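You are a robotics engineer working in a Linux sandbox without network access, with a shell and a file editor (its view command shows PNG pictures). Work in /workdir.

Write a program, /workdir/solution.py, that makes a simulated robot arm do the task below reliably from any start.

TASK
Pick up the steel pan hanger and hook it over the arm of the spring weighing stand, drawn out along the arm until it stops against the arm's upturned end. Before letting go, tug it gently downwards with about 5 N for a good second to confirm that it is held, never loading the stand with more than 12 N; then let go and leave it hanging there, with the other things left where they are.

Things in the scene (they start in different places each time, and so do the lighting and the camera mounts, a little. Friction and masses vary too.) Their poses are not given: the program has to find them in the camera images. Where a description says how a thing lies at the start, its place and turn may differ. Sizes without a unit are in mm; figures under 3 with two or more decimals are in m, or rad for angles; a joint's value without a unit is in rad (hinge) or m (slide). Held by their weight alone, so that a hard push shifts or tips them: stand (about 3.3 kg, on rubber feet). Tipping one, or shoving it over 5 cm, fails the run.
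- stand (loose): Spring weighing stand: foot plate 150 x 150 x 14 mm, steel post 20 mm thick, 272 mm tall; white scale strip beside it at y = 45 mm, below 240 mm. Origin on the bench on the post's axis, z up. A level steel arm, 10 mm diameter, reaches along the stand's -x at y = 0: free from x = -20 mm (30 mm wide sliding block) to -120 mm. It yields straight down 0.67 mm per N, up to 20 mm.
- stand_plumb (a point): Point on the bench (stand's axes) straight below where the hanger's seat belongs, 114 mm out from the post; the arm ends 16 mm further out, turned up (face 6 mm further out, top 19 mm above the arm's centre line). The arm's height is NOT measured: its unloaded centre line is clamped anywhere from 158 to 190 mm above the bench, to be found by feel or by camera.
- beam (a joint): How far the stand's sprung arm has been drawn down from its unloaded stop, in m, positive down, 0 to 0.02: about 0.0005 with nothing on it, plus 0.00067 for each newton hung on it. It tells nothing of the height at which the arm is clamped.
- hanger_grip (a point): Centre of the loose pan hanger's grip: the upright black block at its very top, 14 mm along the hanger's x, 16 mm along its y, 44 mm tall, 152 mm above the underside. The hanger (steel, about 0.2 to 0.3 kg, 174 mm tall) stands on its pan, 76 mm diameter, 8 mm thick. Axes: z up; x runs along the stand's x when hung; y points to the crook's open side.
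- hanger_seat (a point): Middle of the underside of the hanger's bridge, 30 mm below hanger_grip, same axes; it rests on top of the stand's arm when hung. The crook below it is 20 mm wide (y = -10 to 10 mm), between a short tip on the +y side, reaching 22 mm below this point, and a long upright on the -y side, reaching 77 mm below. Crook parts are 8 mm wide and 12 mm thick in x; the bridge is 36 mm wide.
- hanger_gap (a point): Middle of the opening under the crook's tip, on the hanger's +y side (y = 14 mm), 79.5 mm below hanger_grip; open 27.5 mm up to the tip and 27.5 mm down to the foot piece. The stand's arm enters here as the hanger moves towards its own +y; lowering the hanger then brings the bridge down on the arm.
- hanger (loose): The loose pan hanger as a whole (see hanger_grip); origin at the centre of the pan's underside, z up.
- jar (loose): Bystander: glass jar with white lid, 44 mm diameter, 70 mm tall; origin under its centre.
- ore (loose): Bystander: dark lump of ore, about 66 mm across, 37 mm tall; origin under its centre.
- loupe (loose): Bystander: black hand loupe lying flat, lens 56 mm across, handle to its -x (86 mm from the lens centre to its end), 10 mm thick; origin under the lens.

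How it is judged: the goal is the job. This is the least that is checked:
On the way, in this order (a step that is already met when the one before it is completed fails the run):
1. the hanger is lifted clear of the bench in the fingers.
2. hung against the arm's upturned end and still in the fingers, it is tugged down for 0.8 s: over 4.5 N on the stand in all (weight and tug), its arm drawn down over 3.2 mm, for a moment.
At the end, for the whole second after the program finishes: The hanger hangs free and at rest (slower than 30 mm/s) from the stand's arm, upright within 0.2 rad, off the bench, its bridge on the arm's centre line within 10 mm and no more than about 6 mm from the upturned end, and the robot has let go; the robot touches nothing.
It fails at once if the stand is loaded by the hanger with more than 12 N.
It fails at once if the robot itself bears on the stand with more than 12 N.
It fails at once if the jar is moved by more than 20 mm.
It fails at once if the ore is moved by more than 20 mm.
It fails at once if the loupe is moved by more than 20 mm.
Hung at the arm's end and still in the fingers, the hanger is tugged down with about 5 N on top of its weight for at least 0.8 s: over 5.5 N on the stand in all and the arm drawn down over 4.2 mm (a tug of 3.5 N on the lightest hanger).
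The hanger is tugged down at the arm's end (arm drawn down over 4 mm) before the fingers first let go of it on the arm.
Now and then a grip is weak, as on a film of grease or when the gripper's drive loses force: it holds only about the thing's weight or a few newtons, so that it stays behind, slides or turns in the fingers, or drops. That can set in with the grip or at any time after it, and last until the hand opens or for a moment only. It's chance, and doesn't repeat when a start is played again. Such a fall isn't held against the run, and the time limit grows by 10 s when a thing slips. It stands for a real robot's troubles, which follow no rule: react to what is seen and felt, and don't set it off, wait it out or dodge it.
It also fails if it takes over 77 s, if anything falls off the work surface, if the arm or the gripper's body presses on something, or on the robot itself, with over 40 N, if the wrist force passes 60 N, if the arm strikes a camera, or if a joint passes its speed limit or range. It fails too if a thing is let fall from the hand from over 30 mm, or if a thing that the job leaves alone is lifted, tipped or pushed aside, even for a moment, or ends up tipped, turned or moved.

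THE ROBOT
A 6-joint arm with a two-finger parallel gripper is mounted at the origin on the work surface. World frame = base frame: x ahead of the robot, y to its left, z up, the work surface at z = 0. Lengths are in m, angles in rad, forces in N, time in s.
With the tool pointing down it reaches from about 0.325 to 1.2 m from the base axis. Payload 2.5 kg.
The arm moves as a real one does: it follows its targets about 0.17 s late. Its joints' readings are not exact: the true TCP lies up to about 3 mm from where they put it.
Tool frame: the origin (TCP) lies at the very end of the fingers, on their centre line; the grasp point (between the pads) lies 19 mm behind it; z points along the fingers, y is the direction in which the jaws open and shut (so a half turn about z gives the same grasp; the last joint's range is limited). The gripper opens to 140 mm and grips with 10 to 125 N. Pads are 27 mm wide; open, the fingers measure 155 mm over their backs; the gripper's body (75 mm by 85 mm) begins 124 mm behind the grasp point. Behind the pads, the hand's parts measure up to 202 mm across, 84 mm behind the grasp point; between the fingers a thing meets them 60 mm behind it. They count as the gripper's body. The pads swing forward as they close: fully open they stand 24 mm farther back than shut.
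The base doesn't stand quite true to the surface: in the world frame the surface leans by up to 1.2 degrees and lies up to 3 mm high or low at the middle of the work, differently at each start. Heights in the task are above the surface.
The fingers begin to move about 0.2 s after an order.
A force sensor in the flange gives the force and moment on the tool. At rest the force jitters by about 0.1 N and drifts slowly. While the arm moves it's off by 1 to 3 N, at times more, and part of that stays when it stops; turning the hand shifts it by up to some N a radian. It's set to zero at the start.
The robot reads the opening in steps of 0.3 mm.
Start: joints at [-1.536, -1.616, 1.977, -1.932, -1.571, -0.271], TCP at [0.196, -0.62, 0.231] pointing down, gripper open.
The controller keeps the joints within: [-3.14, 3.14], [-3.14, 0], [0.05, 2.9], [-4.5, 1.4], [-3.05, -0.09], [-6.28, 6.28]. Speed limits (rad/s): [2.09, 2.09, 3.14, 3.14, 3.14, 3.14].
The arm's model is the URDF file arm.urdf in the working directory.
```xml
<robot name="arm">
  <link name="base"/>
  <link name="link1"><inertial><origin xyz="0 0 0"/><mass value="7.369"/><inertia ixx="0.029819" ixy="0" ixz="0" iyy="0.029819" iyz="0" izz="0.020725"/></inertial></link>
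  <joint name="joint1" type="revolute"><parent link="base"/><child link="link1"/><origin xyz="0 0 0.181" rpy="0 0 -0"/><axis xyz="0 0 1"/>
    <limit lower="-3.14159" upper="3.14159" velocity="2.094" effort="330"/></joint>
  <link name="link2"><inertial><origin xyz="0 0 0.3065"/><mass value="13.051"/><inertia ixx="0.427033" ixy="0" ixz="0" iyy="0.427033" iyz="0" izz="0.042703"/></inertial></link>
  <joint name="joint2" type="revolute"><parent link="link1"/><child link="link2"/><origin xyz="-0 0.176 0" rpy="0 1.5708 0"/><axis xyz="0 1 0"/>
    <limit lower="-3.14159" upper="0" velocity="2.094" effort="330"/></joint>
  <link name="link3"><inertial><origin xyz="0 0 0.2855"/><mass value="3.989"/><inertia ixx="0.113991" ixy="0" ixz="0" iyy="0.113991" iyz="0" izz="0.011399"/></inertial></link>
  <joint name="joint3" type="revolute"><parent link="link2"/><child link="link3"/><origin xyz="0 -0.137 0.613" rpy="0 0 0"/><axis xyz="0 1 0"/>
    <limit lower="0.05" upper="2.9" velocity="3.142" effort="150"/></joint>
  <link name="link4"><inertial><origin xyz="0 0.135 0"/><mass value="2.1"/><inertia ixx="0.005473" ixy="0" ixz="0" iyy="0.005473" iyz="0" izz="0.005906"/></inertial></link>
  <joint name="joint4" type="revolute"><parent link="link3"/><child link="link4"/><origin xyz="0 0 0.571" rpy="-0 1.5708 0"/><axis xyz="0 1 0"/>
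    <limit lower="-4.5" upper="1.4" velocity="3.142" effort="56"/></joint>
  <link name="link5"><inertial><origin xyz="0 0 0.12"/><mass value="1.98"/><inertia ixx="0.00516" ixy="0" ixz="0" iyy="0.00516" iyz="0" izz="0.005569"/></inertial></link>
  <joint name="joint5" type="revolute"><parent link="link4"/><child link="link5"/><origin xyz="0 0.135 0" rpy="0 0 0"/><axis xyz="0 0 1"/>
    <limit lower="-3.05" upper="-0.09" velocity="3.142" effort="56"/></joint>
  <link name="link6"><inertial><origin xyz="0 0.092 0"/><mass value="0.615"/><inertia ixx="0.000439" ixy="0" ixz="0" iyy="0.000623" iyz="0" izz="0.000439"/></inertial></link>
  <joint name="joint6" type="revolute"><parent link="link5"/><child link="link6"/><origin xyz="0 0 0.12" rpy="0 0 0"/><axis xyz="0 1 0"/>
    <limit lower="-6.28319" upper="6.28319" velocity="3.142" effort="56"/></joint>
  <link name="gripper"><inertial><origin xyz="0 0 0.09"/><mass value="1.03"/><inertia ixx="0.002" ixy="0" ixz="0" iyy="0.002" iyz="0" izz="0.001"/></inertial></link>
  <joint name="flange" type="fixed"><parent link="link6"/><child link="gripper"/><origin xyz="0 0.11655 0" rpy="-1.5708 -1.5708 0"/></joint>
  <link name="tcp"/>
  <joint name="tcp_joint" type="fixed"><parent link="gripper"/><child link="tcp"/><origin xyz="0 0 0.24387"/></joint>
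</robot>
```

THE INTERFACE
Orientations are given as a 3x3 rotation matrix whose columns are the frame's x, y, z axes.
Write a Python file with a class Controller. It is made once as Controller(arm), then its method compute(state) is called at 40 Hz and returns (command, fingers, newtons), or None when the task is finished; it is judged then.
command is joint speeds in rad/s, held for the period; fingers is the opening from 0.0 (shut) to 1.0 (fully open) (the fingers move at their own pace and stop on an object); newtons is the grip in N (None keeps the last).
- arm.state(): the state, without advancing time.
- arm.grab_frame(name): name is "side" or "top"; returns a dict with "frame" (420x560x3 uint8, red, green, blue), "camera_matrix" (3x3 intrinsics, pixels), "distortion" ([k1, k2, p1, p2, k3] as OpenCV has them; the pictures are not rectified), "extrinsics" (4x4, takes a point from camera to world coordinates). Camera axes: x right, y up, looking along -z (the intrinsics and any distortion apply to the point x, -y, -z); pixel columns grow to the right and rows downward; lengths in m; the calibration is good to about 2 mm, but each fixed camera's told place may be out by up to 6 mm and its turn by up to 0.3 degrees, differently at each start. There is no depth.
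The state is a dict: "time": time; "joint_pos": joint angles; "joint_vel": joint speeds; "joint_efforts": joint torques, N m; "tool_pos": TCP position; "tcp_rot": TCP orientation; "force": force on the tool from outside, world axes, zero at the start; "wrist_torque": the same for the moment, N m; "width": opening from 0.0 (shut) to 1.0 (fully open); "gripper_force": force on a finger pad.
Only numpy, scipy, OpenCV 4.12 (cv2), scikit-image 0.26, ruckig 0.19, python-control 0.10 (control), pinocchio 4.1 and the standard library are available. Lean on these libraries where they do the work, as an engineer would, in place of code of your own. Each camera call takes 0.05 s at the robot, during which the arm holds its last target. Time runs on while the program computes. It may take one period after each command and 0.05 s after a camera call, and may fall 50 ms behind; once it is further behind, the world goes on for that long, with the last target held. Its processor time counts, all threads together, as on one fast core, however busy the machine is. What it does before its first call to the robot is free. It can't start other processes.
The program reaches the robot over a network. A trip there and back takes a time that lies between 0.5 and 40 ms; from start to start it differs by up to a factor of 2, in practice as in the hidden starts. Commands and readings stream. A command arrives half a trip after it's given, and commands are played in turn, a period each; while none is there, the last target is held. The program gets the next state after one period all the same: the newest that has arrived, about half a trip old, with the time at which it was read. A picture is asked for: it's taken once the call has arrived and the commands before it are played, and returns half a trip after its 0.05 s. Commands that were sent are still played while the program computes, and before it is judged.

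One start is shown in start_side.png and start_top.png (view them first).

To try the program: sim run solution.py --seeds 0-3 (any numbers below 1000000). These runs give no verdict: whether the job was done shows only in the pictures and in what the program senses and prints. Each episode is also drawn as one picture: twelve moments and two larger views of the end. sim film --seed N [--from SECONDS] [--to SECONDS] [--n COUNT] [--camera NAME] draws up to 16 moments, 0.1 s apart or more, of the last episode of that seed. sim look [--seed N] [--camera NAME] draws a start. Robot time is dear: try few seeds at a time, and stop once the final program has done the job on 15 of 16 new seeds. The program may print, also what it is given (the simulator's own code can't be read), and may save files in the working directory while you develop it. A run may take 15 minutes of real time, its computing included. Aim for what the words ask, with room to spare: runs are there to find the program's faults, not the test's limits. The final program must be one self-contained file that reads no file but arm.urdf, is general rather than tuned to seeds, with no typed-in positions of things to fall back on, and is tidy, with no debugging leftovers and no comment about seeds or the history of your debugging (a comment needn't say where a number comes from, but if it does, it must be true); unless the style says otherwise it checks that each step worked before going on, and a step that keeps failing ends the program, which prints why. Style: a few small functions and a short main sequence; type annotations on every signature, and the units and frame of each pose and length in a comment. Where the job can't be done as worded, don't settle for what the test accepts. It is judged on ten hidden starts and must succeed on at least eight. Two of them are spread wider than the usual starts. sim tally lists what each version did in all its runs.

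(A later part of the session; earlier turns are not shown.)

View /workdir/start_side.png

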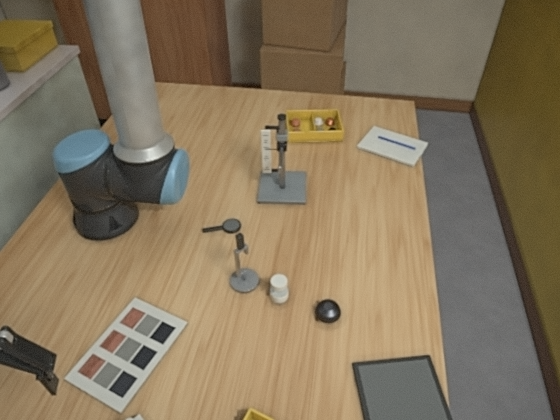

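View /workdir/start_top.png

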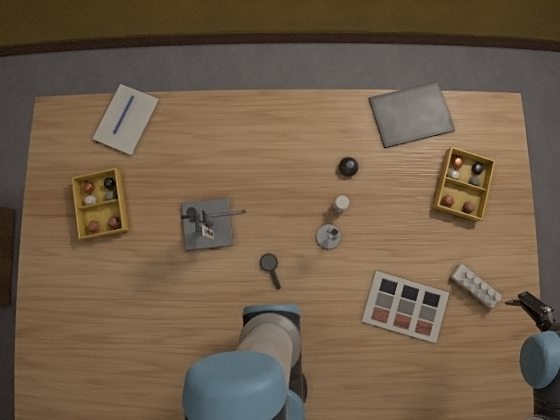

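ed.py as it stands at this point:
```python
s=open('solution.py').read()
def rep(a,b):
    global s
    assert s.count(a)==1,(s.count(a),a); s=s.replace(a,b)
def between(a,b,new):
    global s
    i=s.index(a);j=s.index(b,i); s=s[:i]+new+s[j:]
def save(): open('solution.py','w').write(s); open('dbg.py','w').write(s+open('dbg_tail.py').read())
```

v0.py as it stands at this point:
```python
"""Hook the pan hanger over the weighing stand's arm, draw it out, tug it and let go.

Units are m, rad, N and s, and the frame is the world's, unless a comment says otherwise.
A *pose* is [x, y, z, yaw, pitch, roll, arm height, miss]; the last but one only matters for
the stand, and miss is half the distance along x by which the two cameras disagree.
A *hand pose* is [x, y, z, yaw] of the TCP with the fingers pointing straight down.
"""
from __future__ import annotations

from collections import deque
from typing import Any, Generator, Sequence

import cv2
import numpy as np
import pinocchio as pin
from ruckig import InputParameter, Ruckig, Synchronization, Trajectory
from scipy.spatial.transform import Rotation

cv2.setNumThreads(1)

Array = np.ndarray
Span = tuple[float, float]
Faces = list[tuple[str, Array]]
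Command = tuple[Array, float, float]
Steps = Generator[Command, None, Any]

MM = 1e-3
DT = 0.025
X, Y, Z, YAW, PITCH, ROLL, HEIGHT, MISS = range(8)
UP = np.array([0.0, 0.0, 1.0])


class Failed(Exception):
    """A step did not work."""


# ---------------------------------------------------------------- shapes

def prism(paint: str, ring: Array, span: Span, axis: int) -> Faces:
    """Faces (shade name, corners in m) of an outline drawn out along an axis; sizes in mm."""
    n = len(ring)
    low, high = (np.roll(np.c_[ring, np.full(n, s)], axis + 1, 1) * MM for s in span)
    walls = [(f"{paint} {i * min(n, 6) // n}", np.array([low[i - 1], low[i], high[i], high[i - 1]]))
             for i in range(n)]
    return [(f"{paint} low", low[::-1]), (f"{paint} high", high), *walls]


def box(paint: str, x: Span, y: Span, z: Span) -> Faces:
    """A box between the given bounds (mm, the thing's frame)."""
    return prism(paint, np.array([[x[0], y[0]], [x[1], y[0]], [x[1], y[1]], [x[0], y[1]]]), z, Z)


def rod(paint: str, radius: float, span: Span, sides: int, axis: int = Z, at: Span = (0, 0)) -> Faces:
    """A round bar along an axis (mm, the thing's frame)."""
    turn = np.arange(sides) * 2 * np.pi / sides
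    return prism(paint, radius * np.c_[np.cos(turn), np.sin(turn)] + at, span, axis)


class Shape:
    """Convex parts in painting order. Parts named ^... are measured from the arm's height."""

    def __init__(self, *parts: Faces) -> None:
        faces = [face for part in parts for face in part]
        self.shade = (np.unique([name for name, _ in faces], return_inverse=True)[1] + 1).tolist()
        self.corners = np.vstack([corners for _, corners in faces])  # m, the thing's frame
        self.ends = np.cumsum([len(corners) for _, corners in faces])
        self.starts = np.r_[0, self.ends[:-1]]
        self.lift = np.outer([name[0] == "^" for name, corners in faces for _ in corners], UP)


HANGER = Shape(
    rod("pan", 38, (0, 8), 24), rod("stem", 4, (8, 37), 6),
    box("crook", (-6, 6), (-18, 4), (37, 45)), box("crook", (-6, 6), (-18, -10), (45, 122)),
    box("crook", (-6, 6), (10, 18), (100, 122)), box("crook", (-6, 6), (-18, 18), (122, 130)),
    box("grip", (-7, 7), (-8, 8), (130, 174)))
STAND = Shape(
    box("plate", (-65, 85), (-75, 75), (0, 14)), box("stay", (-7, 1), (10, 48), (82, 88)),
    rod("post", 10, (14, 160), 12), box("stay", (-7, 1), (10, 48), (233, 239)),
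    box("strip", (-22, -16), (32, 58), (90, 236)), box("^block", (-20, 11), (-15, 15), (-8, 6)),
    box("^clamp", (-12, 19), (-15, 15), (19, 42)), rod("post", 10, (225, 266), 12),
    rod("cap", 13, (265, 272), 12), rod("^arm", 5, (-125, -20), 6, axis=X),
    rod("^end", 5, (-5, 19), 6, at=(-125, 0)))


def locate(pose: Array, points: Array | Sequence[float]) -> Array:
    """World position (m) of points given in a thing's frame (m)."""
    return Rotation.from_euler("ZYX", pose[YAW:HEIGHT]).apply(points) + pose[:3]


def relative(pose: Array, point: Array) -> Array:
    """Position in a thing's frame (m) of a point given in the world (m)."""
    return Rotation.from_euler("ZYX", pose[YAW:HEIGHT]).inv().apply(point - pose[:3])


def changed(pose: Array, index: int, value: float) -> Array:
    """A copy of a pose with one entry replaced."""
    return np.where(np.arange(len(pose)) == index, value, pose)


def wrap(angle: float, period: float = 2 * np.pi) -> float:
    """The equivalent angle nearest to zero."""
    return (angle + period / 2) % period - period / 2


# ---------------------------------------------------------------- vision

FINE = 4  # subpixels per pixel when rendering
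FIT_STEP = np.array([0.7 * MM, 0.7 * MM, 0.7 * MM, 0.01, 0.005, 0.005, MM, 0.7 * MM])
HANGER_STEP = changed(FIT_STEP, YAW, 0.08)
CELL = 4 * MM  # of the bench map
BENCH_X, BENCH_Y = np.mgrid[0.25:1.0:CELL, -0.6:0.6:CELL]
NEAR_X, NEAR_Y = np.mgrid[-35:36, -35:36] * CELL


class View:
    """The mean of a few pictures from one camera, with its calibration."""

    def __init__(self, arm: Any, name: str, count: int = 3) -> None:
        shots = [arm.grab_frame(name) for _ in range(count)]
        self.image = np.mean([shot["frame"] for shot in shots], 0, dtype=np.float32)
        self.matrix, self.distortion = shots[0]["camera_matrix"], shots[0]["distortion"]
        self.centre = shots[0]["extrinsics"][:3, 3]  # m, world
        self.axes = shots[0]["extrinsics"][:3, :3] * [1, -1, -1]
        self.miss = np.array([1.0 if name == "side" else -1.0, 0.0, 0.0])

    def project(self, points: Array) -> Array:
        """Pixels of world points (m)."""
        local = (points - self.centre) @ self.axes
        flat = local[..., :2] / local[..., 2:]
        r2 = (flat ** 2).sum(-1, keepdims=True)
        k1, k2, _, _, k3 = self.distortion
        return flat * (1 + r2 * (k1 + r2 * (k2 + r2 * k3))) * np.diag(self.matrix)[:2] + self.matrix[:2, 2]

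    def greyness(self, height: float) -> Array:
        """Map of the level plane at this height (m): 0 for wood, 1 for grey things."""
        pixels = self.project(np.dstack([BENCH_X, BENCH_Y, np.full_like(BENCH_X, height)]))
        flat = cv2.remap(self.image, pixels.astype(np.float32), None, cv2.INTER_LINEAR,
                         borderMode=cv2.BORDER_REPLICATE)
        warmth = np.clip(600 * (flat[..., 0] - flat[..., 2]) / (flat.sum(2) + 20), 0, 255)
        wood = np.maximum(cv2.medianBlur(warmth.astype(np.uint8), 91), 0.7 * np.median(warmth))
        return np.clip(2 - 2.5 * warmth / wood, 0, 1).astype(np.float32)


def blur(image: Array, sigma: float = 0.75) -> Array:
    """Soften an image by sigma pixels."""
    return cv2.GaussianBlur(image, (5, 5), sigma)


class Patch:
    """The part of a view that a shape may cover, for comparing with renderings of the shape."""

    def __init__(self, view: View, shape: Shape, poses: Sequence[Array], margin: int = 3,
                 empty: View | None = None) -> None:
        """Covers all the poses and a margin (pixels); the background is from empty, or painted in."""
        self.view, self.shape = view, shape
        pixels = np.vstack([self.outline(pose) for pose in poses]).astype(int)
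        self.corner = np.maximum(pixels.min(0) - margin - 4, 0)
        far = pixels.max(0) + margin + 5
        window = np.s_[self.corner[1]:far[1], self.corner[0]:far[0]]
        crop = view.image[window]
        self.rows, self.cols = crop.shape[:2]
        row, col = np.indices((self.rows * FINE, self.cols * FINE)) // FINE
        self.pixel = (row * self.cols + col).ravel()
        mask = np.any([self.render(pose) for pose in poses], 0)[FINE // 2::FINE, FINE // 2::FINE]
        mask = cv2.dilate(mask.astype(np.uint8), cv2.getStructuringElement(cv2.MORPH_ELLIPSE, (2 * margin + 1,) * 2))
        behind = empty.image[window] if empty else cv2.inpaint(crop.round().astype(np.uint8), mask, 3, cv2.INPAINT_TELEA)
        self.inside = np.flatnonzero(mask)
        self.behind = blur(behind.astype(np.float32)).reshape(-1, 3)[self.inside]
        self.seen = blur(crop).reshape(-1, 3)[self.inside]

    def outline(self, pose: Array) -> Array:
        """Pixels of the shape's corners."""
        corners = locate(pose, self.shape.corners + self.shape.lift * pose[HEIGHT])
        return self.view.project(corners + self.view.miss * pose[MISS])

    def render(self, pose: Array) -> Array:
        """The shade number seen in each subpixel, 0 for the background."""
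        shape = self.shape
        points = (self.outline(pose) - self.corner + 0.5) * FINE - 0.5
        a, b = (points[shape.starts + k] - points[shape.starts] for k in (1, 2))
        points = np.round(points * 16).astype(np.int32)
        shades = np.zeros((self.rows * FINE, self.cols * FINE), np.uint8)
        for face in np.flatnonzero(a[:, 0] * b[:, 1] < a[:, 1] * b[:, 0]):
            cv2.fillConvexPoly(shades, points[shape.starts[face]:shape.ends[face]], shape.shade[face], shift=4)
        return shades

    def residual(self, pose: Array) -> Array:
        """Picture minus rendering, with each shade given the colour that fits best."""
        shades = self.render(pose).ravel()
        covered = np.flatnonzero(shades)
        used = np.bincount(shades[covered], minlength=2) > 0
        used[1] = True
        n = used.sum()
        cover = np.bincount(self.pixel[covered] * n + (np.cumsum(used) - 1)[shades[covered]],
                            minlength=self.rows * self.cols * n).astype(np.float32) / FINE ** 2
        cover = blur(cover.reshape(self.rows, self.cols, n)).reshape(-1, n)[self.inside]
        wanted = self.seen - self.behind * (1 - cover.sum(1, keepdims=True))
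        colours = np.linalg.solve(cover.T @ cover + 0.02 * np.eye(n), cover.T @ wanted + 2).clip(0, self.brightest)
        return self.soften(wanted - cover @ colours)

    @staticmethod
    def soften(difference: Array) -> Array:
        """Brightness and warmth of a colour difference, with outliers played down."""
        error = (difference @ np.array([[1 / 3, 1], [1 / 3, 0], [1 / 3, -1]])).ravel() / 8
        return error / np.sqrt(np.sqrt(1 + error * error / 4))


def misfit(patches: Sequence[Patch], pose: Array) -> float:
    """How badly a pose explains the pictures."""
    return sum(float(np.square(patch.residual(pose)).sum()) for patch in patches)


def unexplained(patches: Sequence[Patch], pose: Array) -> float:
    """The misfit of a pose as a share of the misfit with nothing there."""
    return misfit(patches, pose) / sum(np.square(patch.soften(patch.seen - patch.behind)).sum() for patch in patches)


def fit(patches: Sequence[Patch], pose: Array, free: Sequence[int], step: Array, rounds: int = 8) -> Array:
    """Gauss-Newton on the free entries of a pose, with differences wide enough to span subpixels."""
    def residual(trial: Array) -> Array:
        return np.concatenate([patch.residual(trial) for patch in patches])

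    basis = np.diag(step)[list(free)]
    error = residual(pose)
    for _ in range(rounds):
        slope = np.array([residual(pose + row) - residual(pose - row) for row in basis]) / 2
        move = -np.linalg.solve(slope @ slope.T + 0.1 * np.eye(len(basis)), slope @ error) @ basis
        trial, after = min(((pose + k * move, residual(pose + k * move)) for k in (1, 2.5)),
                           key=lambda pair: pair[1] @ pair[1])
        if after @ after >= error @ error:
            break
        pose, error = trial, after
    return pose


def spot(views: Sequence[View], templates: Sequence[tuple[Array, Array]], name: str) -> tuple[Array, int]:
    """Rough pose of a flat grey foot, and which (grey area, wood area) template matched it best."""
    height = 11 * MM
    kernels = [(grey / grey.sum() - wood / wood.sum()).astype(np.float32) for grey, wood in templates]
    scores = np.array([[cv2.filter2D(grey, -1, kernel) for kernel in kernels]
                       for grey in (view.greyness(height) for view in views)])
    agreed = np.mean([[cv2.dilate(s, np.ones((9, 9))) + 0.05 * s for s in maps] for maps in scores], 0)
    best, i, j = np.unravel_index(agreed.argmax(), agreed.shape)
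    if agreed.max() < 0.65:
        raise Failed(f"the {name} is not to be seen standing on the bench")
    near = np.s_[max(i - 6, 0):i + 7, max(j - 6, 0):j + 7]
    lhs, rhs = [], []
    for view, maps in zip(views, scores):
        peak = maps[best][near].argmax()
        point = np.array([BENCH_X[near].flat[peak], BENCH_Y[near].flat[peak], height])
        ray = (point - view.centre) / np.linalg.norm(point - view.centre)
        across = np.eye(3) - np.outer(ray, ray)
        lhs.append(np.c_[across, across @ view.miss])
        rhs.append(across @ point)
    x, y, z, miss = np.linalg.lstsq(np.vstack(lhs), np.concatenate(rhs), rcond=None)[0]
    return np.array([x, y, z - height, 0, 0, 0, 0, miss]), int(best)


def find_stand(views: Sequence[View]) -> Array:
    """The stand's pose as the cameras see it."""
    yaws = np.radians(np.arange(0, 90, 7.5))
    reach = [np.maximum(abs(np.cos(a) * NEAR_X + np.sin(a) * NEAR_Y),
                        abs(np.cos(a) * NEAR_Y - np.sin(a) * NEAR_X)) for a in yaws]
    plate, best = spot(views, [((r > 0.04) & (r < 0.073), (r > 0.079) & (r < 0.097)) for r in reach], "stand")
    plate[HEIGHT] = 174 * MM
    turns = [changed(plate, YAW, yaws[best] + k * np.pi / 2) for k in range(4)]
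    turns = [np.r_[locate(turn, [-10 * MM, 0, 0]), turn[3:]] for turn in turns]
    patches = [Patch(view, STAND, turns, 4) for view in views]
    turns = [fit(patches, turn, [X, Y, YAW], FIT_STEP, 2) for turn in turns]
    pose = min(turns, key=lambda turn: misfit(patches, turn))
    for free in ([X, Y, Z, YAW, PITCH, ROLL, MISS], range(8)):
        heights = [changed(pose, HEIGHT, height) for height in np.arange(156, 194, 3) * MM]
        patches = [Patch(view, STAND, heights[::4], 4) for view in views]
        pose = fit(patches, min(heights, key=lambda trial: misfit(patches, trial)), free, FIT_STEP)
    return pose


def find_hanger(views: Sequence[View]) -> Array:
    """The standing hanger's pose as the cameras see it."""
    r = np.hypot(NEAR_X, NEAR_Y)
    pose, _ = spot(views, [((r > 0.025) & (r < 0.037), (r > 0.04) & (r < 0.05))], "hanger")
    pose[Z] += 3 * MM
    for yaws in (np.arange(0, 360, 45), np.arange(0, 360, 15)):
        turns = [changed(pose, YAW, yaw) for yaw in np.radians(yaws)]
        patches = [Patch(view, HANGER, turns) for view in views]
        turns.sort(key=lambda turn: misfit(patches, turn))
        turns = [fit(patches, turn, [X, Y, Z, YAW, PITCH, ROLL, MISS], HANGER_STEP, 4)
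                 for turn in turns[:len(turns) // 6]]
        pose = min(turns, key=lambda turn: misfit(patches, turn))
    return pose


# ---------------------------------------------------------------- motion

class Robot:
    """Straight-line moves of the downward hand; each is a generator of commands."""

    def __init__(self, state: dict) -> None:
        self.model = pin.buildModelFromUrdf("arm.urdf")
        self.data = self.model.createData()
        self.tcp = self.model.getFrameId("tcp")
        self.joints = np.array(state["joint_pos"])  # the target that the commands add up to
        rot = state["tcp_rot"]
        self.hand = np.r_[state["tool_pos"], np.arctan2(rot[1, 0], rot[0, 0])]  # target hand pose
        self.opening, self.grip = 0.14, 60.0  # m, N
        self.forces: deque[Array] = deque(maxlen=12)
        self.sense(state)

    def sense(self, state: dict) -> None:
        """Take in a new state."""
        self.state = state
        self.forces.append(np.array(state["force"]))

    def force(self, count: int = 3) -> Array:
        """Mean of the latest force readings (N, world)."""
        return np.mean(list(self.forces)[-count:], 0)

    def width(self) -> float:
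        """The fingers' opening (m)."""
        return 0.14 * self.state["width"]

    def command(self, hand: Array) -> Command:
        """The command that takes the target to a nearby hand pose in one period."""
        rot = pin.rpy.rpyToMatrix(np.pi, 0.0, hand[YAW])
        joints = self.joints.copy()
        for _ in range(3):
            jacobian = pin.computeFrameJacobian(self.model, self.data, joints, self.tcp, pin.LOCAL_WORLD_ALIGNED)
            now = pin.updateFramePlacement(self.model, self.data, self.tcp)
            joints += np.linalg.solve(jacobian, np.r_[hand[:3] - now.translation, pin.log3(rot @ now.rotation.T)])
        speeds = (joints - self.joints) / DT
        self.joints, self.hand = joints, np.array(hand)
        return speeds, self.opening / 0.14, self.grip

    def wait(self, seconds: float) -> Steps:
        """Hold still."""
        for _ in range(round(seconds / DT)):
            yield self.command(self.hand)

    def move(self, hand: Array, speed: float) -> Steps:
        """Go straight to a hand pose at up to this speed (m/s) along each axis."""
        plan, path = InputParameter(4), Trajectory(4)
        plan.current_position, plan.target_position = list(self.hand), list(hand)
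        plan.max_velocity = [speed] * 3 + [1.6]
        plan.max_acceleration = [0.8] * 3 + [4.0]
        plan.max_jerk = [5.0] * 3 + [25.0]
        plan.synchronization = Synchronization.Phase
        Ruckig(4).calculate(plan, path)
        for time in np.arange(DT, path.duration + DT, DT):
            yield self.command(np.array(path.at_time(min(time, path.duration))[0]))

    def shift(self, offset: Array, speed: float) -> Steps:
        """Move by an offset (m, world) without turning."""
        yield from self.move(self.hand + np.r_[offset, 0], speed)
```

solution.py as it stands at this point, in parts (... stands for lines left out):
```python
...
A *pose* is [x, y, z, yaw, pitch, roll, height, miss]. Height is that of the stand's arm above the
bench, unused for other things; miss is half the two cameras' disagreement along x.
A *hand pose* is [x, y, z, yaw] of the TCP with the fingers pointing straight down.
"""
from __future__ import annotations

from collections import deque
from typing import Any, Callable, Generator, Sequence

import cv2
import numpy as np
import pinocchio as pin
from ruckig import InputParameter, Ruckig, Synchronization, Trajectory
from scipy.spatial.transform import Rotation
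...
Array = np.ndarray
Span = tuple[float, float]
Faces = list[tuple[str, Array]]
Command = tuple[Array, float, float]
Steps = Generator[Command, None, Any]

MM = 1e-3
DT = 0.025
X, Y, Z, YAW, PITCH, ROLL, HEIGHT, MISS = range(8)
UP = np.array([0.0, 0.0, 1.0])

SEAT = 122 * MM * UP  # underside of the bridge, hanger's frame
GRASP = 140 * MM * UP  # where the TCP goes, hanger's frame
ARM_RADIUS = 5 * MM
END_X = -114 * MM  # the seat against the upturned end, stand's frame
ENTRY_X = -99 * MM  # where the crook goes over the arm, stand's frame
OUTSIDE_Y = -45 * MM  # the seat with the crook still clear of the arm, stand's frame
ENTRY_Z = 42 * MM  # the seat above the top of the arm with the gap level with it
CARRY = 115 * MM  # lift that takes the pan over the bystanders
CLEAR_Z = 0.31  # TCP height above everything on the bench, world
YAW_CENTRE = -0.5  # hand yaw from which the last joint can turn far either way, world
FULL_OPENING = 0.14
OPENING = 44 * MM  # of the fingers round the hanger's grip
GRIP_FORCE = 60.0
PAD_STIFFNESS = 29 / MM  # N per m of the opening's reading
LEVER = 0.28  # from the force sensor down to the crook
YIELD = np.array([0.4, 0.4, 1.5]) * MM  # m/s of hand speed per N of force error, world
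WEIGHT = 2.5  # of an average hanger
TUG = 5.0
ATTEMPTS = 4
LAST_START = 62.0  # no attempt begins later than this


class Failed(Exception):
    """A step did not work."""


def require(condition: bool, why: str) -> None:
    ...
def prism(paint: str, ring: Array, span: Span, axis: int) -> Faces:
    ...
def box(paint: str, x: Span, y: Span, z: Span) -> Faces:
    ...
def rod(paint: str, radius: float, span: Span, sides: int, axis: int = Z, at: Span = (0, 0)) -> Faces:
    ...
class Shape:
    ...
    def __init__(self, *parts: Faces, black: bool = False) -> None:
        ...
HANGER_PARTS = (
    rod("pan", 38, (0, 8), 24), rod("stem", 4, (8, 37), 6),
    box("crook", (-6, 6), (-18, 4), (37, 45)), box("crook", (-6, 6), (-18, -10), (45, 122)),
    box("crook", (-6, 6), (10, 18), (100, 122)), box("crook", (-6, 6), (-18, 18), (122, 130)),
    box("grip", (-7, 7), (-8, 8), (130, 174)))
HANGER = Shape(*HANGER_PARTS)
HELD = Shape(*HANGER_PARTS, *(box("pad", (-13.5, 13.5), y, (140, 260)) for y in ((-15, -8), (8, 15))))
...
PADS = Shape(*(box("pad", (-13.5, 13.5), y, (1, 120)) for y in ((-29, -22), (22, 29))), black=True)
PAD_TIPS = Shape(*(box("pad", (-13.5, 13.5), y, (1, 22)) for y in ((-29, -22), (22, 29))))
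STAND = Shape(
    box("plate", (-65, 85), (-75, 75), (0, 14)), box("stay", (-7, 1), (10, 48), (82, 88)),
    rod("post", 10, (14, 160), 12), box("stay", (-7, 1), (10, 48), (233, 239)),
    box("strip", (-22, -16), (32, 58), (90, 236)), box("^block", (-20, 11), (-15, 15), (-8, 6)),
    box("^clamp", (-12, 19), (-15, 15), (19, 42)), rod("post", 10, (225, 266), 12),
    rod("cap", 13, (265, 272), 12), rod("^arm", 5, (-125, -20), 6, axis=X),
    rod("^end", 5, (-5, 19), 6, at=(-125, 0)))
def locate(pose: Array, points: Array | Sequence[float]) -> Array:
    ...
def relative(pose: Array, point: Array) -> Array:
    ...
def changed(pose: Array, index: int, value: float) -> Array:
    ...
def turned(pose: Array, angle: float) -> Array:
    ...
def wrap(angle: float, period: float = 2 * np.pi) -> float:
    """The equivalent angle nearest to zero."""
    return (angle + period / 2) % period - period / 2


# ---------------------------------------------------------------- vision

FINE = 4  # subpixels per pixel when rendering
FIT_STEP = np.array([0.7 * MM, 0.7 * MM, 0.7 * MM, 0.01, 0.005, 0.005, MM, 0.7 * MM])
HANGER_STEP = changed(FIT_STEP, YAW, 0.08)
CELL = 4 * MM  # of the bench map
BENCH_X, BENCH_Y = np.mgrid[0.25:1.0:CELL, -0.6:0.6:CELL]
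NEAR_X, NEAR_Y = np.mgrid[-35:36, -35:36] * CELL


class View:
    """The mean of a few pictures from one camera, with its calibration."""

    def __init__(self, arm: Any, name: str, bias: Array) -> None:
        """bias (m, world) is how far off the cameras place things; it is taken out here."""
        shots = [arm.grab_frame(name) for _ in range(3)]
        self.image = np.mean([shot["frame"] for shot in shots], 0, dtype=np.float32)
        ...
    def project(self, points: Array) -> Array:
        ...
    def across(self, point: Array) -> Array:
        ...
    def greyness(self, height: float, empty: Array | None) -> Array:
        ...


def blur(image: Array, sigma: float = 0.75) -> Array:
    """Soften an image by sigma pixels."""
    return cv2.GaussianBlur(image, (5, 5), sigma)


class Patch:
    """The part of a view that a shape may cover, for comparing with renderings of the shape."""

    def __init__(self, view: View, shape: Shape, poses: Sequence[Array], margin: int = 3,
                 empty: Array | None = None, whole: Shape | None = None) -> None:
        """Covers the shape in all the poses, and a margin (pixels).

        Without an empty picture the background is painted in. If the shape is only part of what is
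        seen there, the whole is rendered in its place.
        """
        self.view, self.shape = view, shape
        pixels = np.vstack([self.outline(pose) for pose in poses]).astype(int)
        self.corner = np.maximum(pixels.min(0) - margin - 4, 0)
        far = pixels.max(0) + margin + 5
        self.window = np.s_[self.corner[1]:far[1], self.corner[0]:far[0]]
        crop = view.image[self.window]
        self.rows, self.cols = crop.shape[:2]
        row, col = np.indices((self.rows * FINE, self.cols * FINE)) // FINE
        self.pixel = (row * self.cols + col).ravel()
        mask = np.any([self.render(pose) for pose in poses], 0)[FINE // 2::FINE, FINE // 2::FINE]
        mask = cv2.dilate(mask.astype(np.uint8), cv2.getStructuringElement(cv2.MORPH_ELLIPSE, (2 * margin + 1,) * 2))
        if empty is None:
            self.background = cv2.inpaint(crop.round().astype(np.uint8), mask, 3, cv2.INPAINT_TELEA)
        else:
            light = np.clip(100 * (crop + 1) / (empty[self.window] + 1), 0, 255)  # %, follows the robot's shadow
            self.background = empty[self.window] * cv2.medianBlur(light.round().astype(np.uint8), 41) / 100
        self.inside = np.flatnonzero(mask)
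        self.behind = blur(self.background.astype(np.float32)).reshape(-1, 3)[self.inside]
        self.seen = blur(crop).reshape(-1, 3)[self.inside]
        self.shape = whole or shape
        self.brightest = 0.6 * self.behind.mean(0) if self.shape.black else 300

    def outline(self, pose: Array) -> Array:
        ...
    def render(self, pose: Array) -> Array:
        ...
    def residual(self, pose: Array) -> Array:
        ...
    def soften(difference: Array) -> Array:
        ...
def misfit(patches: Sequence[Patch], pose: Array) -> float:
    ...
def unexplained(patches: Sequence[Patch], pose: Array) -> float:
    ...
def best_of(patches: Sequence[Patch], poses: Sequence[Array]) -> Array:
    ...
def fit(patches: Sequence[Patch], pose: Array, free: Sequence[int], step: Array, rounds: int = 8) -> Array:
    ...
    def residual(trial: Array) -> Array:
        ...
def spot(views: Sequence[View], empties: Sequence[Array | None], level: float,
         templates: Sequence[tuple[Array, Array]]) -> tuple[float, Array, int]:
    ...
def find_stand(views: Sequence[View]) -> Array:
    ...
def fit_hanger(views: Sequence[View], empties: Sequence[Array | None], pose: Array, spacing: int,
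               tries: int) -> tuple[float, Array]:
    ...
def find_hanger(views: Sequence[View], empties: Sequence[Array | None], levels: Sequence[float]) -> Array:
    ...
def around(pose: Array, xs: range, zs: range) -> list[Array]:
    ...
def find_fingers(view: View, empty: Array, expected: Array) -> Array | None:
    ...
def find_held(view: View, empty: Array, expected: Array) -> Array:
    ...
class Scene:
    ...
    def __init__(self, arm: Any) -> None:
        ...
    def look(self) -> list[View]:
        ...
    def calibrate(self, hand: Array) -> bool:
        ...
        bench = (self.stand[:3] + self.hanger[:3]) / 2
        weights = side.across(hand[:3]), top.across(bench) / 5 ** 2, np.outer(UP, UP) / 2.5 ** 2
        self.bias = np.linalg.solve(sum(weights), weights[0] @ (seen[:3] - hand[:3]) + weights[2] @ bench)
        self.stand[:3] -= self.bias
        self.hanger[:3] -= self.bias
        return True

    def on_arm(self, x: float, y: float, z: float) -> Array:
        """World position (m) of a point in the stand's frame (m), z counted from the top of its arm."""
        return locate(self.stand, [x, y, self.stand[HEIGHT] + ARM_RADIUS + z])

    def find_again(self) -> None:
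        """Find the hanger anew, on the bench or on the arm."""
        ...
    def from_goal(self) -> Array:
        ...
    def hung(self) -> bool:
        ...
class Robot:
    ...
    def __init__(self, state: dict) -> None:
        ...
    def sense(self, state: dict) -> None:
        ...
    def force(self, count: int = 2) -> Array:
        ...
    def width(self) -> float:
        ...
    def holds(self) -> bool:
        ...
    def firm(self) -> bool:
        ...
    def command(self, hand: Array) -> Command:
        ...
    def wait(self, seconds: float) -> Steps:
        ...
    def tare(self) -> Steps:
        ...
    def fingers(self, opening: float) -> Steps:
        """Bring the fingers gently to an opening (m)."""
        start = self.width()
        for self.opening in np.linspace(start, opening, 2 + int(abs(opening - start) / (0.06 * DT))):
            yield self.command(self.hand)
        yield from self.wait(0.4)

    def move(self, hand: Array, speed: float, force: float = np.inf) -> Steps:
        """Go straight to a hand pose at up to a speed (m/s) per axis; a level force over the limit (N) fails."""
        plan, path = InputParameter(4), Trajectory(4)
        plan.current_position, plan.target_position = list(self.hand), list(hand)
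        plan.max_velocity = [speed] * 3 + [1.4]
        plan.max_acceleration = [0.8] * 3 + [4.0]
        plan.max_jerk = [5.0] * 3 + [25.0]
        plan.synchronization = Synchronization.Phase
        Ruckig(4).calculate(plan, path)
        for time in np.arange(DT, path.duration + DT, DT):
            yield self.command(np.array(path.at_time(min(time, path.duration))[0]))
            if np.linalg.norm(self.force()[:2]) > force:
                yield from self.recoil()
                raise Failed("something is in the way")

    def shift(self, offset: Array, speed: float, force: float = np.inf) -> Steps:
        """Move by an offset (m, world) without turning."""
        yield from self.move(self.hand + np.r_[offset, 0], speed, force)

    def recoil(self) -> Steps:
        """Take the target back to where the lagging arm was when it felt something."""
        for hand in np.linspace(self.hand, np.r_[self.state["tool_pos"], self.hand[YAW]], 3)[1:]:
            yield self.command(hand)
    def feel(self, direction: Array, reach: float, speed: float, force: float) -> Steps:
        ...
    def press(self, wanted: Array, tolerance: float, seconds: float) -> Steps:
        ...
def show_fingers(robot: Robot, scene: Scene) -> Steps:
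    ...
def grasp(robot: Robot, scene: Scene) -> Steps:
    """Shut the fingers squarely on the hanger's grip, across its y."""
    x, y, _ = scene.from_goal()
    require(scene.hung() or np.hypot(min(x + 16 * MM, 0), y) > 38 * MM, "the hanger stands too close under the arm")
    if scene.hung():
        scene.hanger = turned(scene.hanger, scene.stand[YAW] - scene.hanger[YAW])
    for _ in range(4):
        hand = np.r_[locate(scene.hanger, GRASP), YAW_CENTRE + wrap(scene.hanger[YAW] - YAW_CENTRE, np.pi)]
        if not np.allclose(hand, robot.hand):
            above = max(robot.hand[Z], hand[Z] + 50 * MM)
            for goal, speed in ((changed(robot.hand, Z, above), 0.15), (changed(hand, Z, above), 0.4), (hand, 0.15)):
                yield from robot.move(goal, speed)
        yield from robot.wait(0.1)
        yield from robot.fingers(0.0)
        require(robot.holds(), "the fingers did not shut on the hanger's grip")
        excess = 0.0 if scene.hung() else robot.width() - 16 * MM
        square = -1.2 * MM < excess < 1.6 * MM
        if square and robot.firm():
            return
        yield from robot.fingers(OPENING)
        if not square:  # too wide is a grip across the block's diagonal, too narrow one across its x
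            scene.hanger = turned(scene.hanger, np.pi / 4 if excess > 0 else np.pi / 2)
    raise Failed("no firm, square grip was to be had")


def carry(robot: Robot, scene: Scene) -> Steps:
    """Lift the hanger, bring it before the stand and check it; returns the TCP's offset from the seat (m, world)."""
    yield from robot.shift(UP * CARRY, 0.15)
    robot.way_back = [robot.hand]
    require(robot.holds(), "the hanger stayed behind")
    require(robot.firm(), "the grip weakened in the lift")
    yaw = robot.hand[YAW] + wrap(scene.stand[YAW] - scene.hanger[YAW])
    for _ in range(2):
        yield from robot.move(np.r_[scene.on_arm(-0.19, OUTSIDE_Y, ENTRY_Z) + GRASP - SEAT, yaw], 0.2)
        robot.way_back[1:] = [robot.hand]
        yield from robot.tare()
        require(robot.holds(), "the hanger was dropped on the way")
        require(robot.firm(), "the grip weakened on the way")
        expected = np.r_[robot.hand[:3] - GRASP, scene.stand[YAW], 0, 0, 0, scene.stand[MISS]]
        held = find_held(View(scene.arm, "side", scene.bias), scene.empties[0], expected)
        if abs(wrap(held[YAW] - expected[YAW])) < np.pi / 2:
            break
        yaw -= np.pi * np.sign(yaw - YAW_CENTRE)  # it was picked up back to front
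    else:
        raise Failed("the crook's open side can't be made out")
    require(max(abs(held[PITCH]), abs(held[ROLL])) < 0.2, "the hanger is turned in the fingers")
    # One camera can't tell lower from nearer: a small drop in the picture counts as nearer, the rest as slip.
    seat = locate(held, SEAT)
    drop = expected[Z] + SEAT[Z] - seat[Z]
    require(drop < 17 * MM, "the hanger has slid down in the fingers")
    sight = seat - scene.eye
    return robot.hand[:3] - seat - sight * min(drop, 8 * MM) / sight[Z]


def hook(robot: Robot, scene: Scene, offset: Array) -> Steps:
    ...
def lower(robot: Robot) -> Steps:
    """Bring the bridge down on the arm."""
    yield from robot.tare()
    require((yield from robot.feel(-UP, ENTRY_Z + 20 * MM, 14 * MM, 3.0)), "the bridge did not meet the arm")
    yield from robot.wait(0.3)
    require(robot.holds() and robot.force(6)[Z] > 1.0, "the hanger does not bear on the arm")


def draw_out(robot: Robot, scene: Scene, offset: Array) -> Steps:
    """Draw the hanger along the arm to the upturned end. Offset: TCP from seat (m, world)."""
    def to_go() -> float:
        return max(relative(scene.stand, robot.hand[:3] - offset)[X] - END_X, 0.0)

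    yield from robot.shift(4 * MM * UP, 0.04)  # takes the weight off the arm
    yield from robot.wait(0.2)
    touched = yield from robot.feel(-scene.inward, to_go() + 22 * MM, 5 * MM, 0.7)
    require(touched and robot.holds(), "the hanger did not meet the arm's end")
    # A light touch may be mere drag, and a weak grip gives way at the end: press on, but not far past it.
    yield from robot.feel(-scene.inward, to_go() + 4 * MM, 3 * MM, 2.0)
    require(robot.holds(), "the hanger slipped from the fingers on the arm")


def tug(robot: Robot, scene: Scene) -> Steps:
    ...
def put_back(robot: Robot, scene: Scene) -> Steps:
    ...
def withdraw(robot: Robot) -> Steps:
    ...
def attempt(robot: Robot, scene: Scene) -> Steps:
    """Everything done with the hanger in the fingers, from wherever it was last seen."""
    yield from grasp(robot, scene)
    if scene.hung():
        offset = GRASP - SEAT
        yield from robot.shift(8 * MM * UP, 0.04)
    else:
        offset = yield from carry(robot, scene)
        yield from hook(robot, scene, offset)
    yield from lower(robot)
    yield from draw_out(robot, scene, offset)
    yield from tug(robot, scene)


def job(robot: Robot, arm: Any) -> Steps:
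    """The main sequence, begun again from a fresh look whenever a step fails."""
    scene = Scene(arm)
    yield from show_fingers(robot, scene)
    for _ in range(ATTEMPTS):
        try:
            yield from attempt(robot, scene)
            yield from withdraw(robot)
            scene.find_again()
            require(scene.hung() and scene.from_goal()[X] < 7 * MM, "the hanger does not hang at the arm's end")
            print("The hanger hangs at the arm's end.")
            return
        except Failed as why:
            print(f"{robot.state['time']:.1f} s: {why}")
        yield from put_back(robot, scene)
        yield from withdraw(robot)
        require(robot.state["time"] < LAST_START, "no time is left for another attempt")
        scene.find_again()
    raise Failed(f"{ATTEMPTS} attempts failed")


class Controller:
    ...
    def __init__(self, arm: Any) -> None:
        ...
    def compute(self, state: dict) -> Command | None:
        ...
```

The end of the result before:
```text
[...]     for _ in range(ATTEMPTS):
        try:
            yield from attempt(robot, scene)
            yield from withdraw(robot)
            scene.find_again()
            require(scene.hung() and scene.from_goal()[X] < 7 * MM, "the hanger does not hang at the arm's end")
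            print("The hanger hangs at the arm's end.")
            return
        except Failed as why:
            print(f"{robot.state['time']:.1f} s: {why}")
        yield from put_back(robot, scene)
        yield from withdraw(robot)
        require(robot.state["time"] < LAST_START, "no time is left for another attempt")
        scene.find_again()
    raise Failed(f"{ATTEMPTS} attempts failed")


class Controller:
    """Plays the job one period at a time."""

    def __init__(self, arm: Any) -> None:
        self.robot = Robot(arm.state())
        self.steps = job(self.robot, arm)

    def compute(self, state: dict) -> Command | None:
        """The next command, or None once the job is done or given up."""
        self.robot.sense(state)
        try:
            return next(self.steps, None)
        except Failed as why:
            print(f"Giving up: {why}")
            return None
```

```bash
cd /workdir; cat > e2.py <<'E'
from ed import *
rep("Any, Callable, Generator","Any, Generator")
rep("ENTRY_X = -99","ENTRY_X = -94");rep("ENTRY_Z = 42","ENTRY_Z = 40")
rep("OUTSIDE_Y =","INSPECT_X = -190 * MM  # where the hanger is shown to the side camera, stand's frame\nOUTSIDE_Y =")
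rep("FULL_OPENING = 0.14\n","FULL_OPENING = 0.14  # m\n");rep("GRIP_FORCE = 60.0\n","GRIP_FORCE = 60.0  # N\n")
rep("ARM_RADIUS = 5 * MM\n","GRIP_WIDTH = 16 * MM  # along the hanger's y\nARM_RADIUS = 5 * MM  # of the stand's arm\n")
rep("robot.width() - 16 * MM","robot.width() - GRIP_WIDTH")
rep("LEVER = 0.28  # from","LEVER = 0.28  # m from");rep("WEIGHT = 2.5  # of","WEIGHT = 2.5  # N, of");rep("TUG = 5.0\n","TUG = 5.0  # N\n")
rep("62.0  # no attempt","62.0  # s; no attempt");rep("DT = 0.025\n","DT = 0.025  # s\n")
rep("CLEAR_Z = 0.31  # TCP height above everything on the bench, world","CLEAR_Z = 0.31  # m, world: a TCP height above everything on the bench")
rep("YAW_CENTRE = -0.5  # hand yaw from which the last joint can turn far either way, world","YAW_CENTRE = -0.5  # rad, world: a hand yaw from which the last joint can turn far either way")
between("FIT_STEP =","class View",'''FIT_STEP = np.array([0.7 * MM, 0.7 * MM, 0.7 * MM, 0.01, 0.005, 0.005, MM, 0.7 * MM])  # a difference of poses
HANGER_STEP = changed(FIT_STEP, YAW, 0.08)
CELL = 4 * MM  # of the bench map
BENCH_X, BENCH_Y = np.mgrid[0.25:1.0:CELL, -0.6:0.6:CELL]  # m, world: the area searched
NEAR_X, NEAR_Y = np.mgrid[-35:36, -35:36] * CELL  # m, world axes: from a template's centre


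''')
between("def blur(","class Patch",'''def blur(image: Array) -> Array:
    """Soften an image by about a pixel."""
    return cv2.GaussianBlur(image, (5, 5), 0.75)


''')
rep('''        mask = cv2.dilate(mask.astype(np.uint8), cv2.getStructuringElement(cv2.MORPH_ELLIPSE, (2 * margin + 1,) * 2))
''','''        brush = cv2.getStructuringElement(cv2.MORPH_ELLIPSE, (2 * margin + 1, 2 * margin + 1))
        mask = cv2.dilate(mask.astype(np.uint8), brush)
''')
rep('''        start = self.width()
        for self.opening in np.linspace(start, opening, 2 + int(abs(opening - start) / (0.06 * DT))):
''','''        start = self.width()
        for width in np.linspace(start, opening, 2 + int(abs(opening - start) / (0.06 * DT))):
            self.opening = float(width)
''')
rep("speed: float, force: float = np.inf) -> Steps:\n        \"\"\"Move by an offset (m, world) without turning.\"\"\"\n        yield from self.move(self.hand + np.r_[offset, 0], speed, force)","speed: float) -> Steps:\n        \"\"\"Move by an offset (m, world) without turning.\"\"\"\n        yield from self.move(self.hand + np.r_[offset, 0], speed)")
between("def carry(","def hook(",'''def lift(robot: Robot) -> Steps:
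    """Lift the hanger clear of everything on the bench."""
    yield from robot.shift(UP * CARRY, 0.15)
    robot.way_back = [robot.hand]
    require(robot.holds(), "the hanger stayed behind")
    require(robot.firm(), "the grip weakened in the lift")


def carry(robot: Robot, scene: Scene) -> Steps:
    """Bring the hanger before the stand, the right way round; returns the TCP's offset from the seat (m, world)."""
    place = changed(scene.on_arm(INSPECT_X, OUTSIDE_Y, 0), Z, scene.stand[Z] + CARRY + GRASP[Z])  # TCP, m, world
    yaw = robot.hand[YAW] + wrap(scene.stand[YAW] - scene.hanger[YAW])
    for _ in range(2):
        yield from robot.move(np.r_[place, yaw], 0.2)
        robot.way_back[1:] = [robot.hand]
        yield from robot.tare()
        require(robot.holds(), "the hanger was dropped on the way")
        require(robot.firm(), "the grip weakened on the way")
        offset = scene.inspect(place)
        if offset is not None:
            return offset
        yaw -= np.pi * np.sign(yaw - YAW_CENTRE)
    raise Failed("the crook's open side can't be made out")


''')
rep("    def on_arm(",'''    def inspect(self, tcp: Array) -> Array | None:
        """Offset of the TCP (m, world) from the seat of the hanger it holds; None if that is back to front."""
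        expected = np.r_[tcp - GRASP, self.stand[YAW], 0, 0, 0, self.stand[MISS]]
        held = find_held(View(self.arm, "side", self.bias), self.empties[0], expected)
        if abs(wrap(held[YAW] - expected[YAW])) > np.pi / 2:
            return None
        require(max(abs(held[PITCH]), abs(held[ROLL])) < 0.2, "the hanger is turned in the fingers")
        seat = locate(held, SEAT)
        drop = expected[Z] + SEAT[Z] - seat[Z]
        require(drop < 17 * MM, "the hanger has slid down in the fingers")
        # One camera can't tell lower from nearer: a small drop in the picture counts as nearer, the rest as slip.
        sight = seat - self.eye
        return tcp - seat - sight * min(drop, 8 * MM) / sight[Z]

    def on_arm(''')
rep("        offset = yield from carry(","        yield from lift(robot)\n        offset = yield from carry(")
between("    yield from robot.tare()\n    require((yield from robot.feel(-UP, ENTRY_Z","def draw_out(",'''    yield from robot.tare()
    lowest = robot.hand[Z] - ENTRY_Z - 24 * MM  # TCP height, world
    for _ in range(3):  # the force reading can jump while the arm moves, so a touch is confirmed at rest
        touched = yield from robot.feel(-UP, robot.hand[Z] - lowest, 14 * MM, 3.0)
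        yield from robot.wait(0.3)
        require(touched and robot.holds(), "the bridge did not come down on the arm in the fingers")
        if robot.force(6)[Z] > 1.3:
            return
    raise Failed("the hanger does not bear on the arm")


''')
rep('''    def to_go() -> float:
''','''    def to_go() -> float:
        """How far off the end should still be (m, along the stand's x)."""
''')
rep('''            print("The hanger hangs at the arm's end.")''','''            print(f"Tugged and left hanging, seen {np.round(scene.from_goal() / MM, 1)} mm from the arm's end.")''')
rep("        offset = GRASP - SEAT\n","        offset = GRASP - SEAT  # TCP from seat, m, world\n")
save()
E
python e2.py; awk 'length>118{print FILENAME": "FNR}' solution.py; wc -l solution.py; sim run solution.py --seeds 100-107
```

```text
763 solution.py
seed 100: ran (35.95 s, 3.3 s of it while the program computed)
  peaks (forces smoothed over 0.04 s; joint_speed as a share of its limit): {'wrist_N': 5.05, 'joint_speed': 0.4}
  printed:
    Tugged and left hanging, seen [ 0.7  1.6 -1.2] mm from the arm's end.
seed 101: ran (36.82 s, 3.17 s of it while the program computed)
  peaks (forces smoothed over 0.04 s; joint_speed as a share of its limit): {'wrist_N': 5.06, 'joint_speed': 0.43}
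  printed:
    Tugged and left hanging, seen [ 1.3  1.8 -4.2] mm from the arm's end.
seed 102: ran (36.93 s, 3.18 s of it while the program computed)
  peaks (forces smoothed over 0.04 s; joint_speed as a share of its limit): {'wrist_N': 4.28, 'joint_speed': 0.48}
  printed:
    Tugged and left hanging, seen [-0.4  1.6 -6.6] mm from the arm's end.
seed 103: ran (34.6 s, 3.26 s of it while the program computed)
  peaks (forces smoothed over 0.04 s; joint_speed as a share of its limit): {'wrist_N': 4.43, 'joint_speed': 0.7}
  printed:
    Tugged and left hanging, seen [ 1.   0.8 -1.1] mm from the arm's end.
seed 104: ran (37.95 s, 3.13 s of it while the program computed)
  peaks (forces smoothed over 0.04 s; joint_speed as a share of its limit): {'wrist_N': 5.26, 'joint_speed': 0.5}
  printed:
    Tugged and left hanging, seen [ 1.2  2.  -4.1] mm from the arm's end.
seed 105: ran (35.84 s, 3.03 s of it while the program computed)
  peaks (forces smoothed over 0.04 s; joint_speed as a share of its limit): {'wrist_N': 4.65, 'joint_speed': 0.49}
  printed:
    Tugged and left hanging, seen [ 0.5  1.6 -5.5] mm from the arm's end.
seed 106: ran (36.67 s, 3.42 s of it while the program computed)
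  peaks (forces smoothed over 0.04 s; joint_speed as a share of its limit): {'wrist_N': 4.72, 'joint_speed': 0.54}
  printed:
    Tugged and left hanging, seen [ 0.2  2.1 -1.5] mm from the arm's end.
seed 107: ran (36.81 s, 3.23 s of it while the program computed)
  peaks (forces smoothed over 0.04 s; joint_speed as a share of its limit): {'wrist_N': 4.58, 'joint_speed': 0.45}
  printed:
    Tugged and left hanging, seen [ 0.9  3.  -3.6] mm from the arm's end.
seed 100 drawn, picture: /workdir/pics/film_53_100.png
seed 101 drawn, picture: /workdir/pics/film_53_101.png
seed 102 drawn, picture: /workdir/pics/film_53_102.png
seed 103 drawn, picture: /workdir/pics/film_53_103.png
seed 104 drawn, picture: /workdir/pics/film_53_104.png
seed 105 drawn, picture: /workdir/pics/film_53_105.png
seed 106 drawn, picture: /workdir/pics/film_53_106.png
seed 107 drawn, picture: /workdir/pics/film_53_107.png
8 run
```

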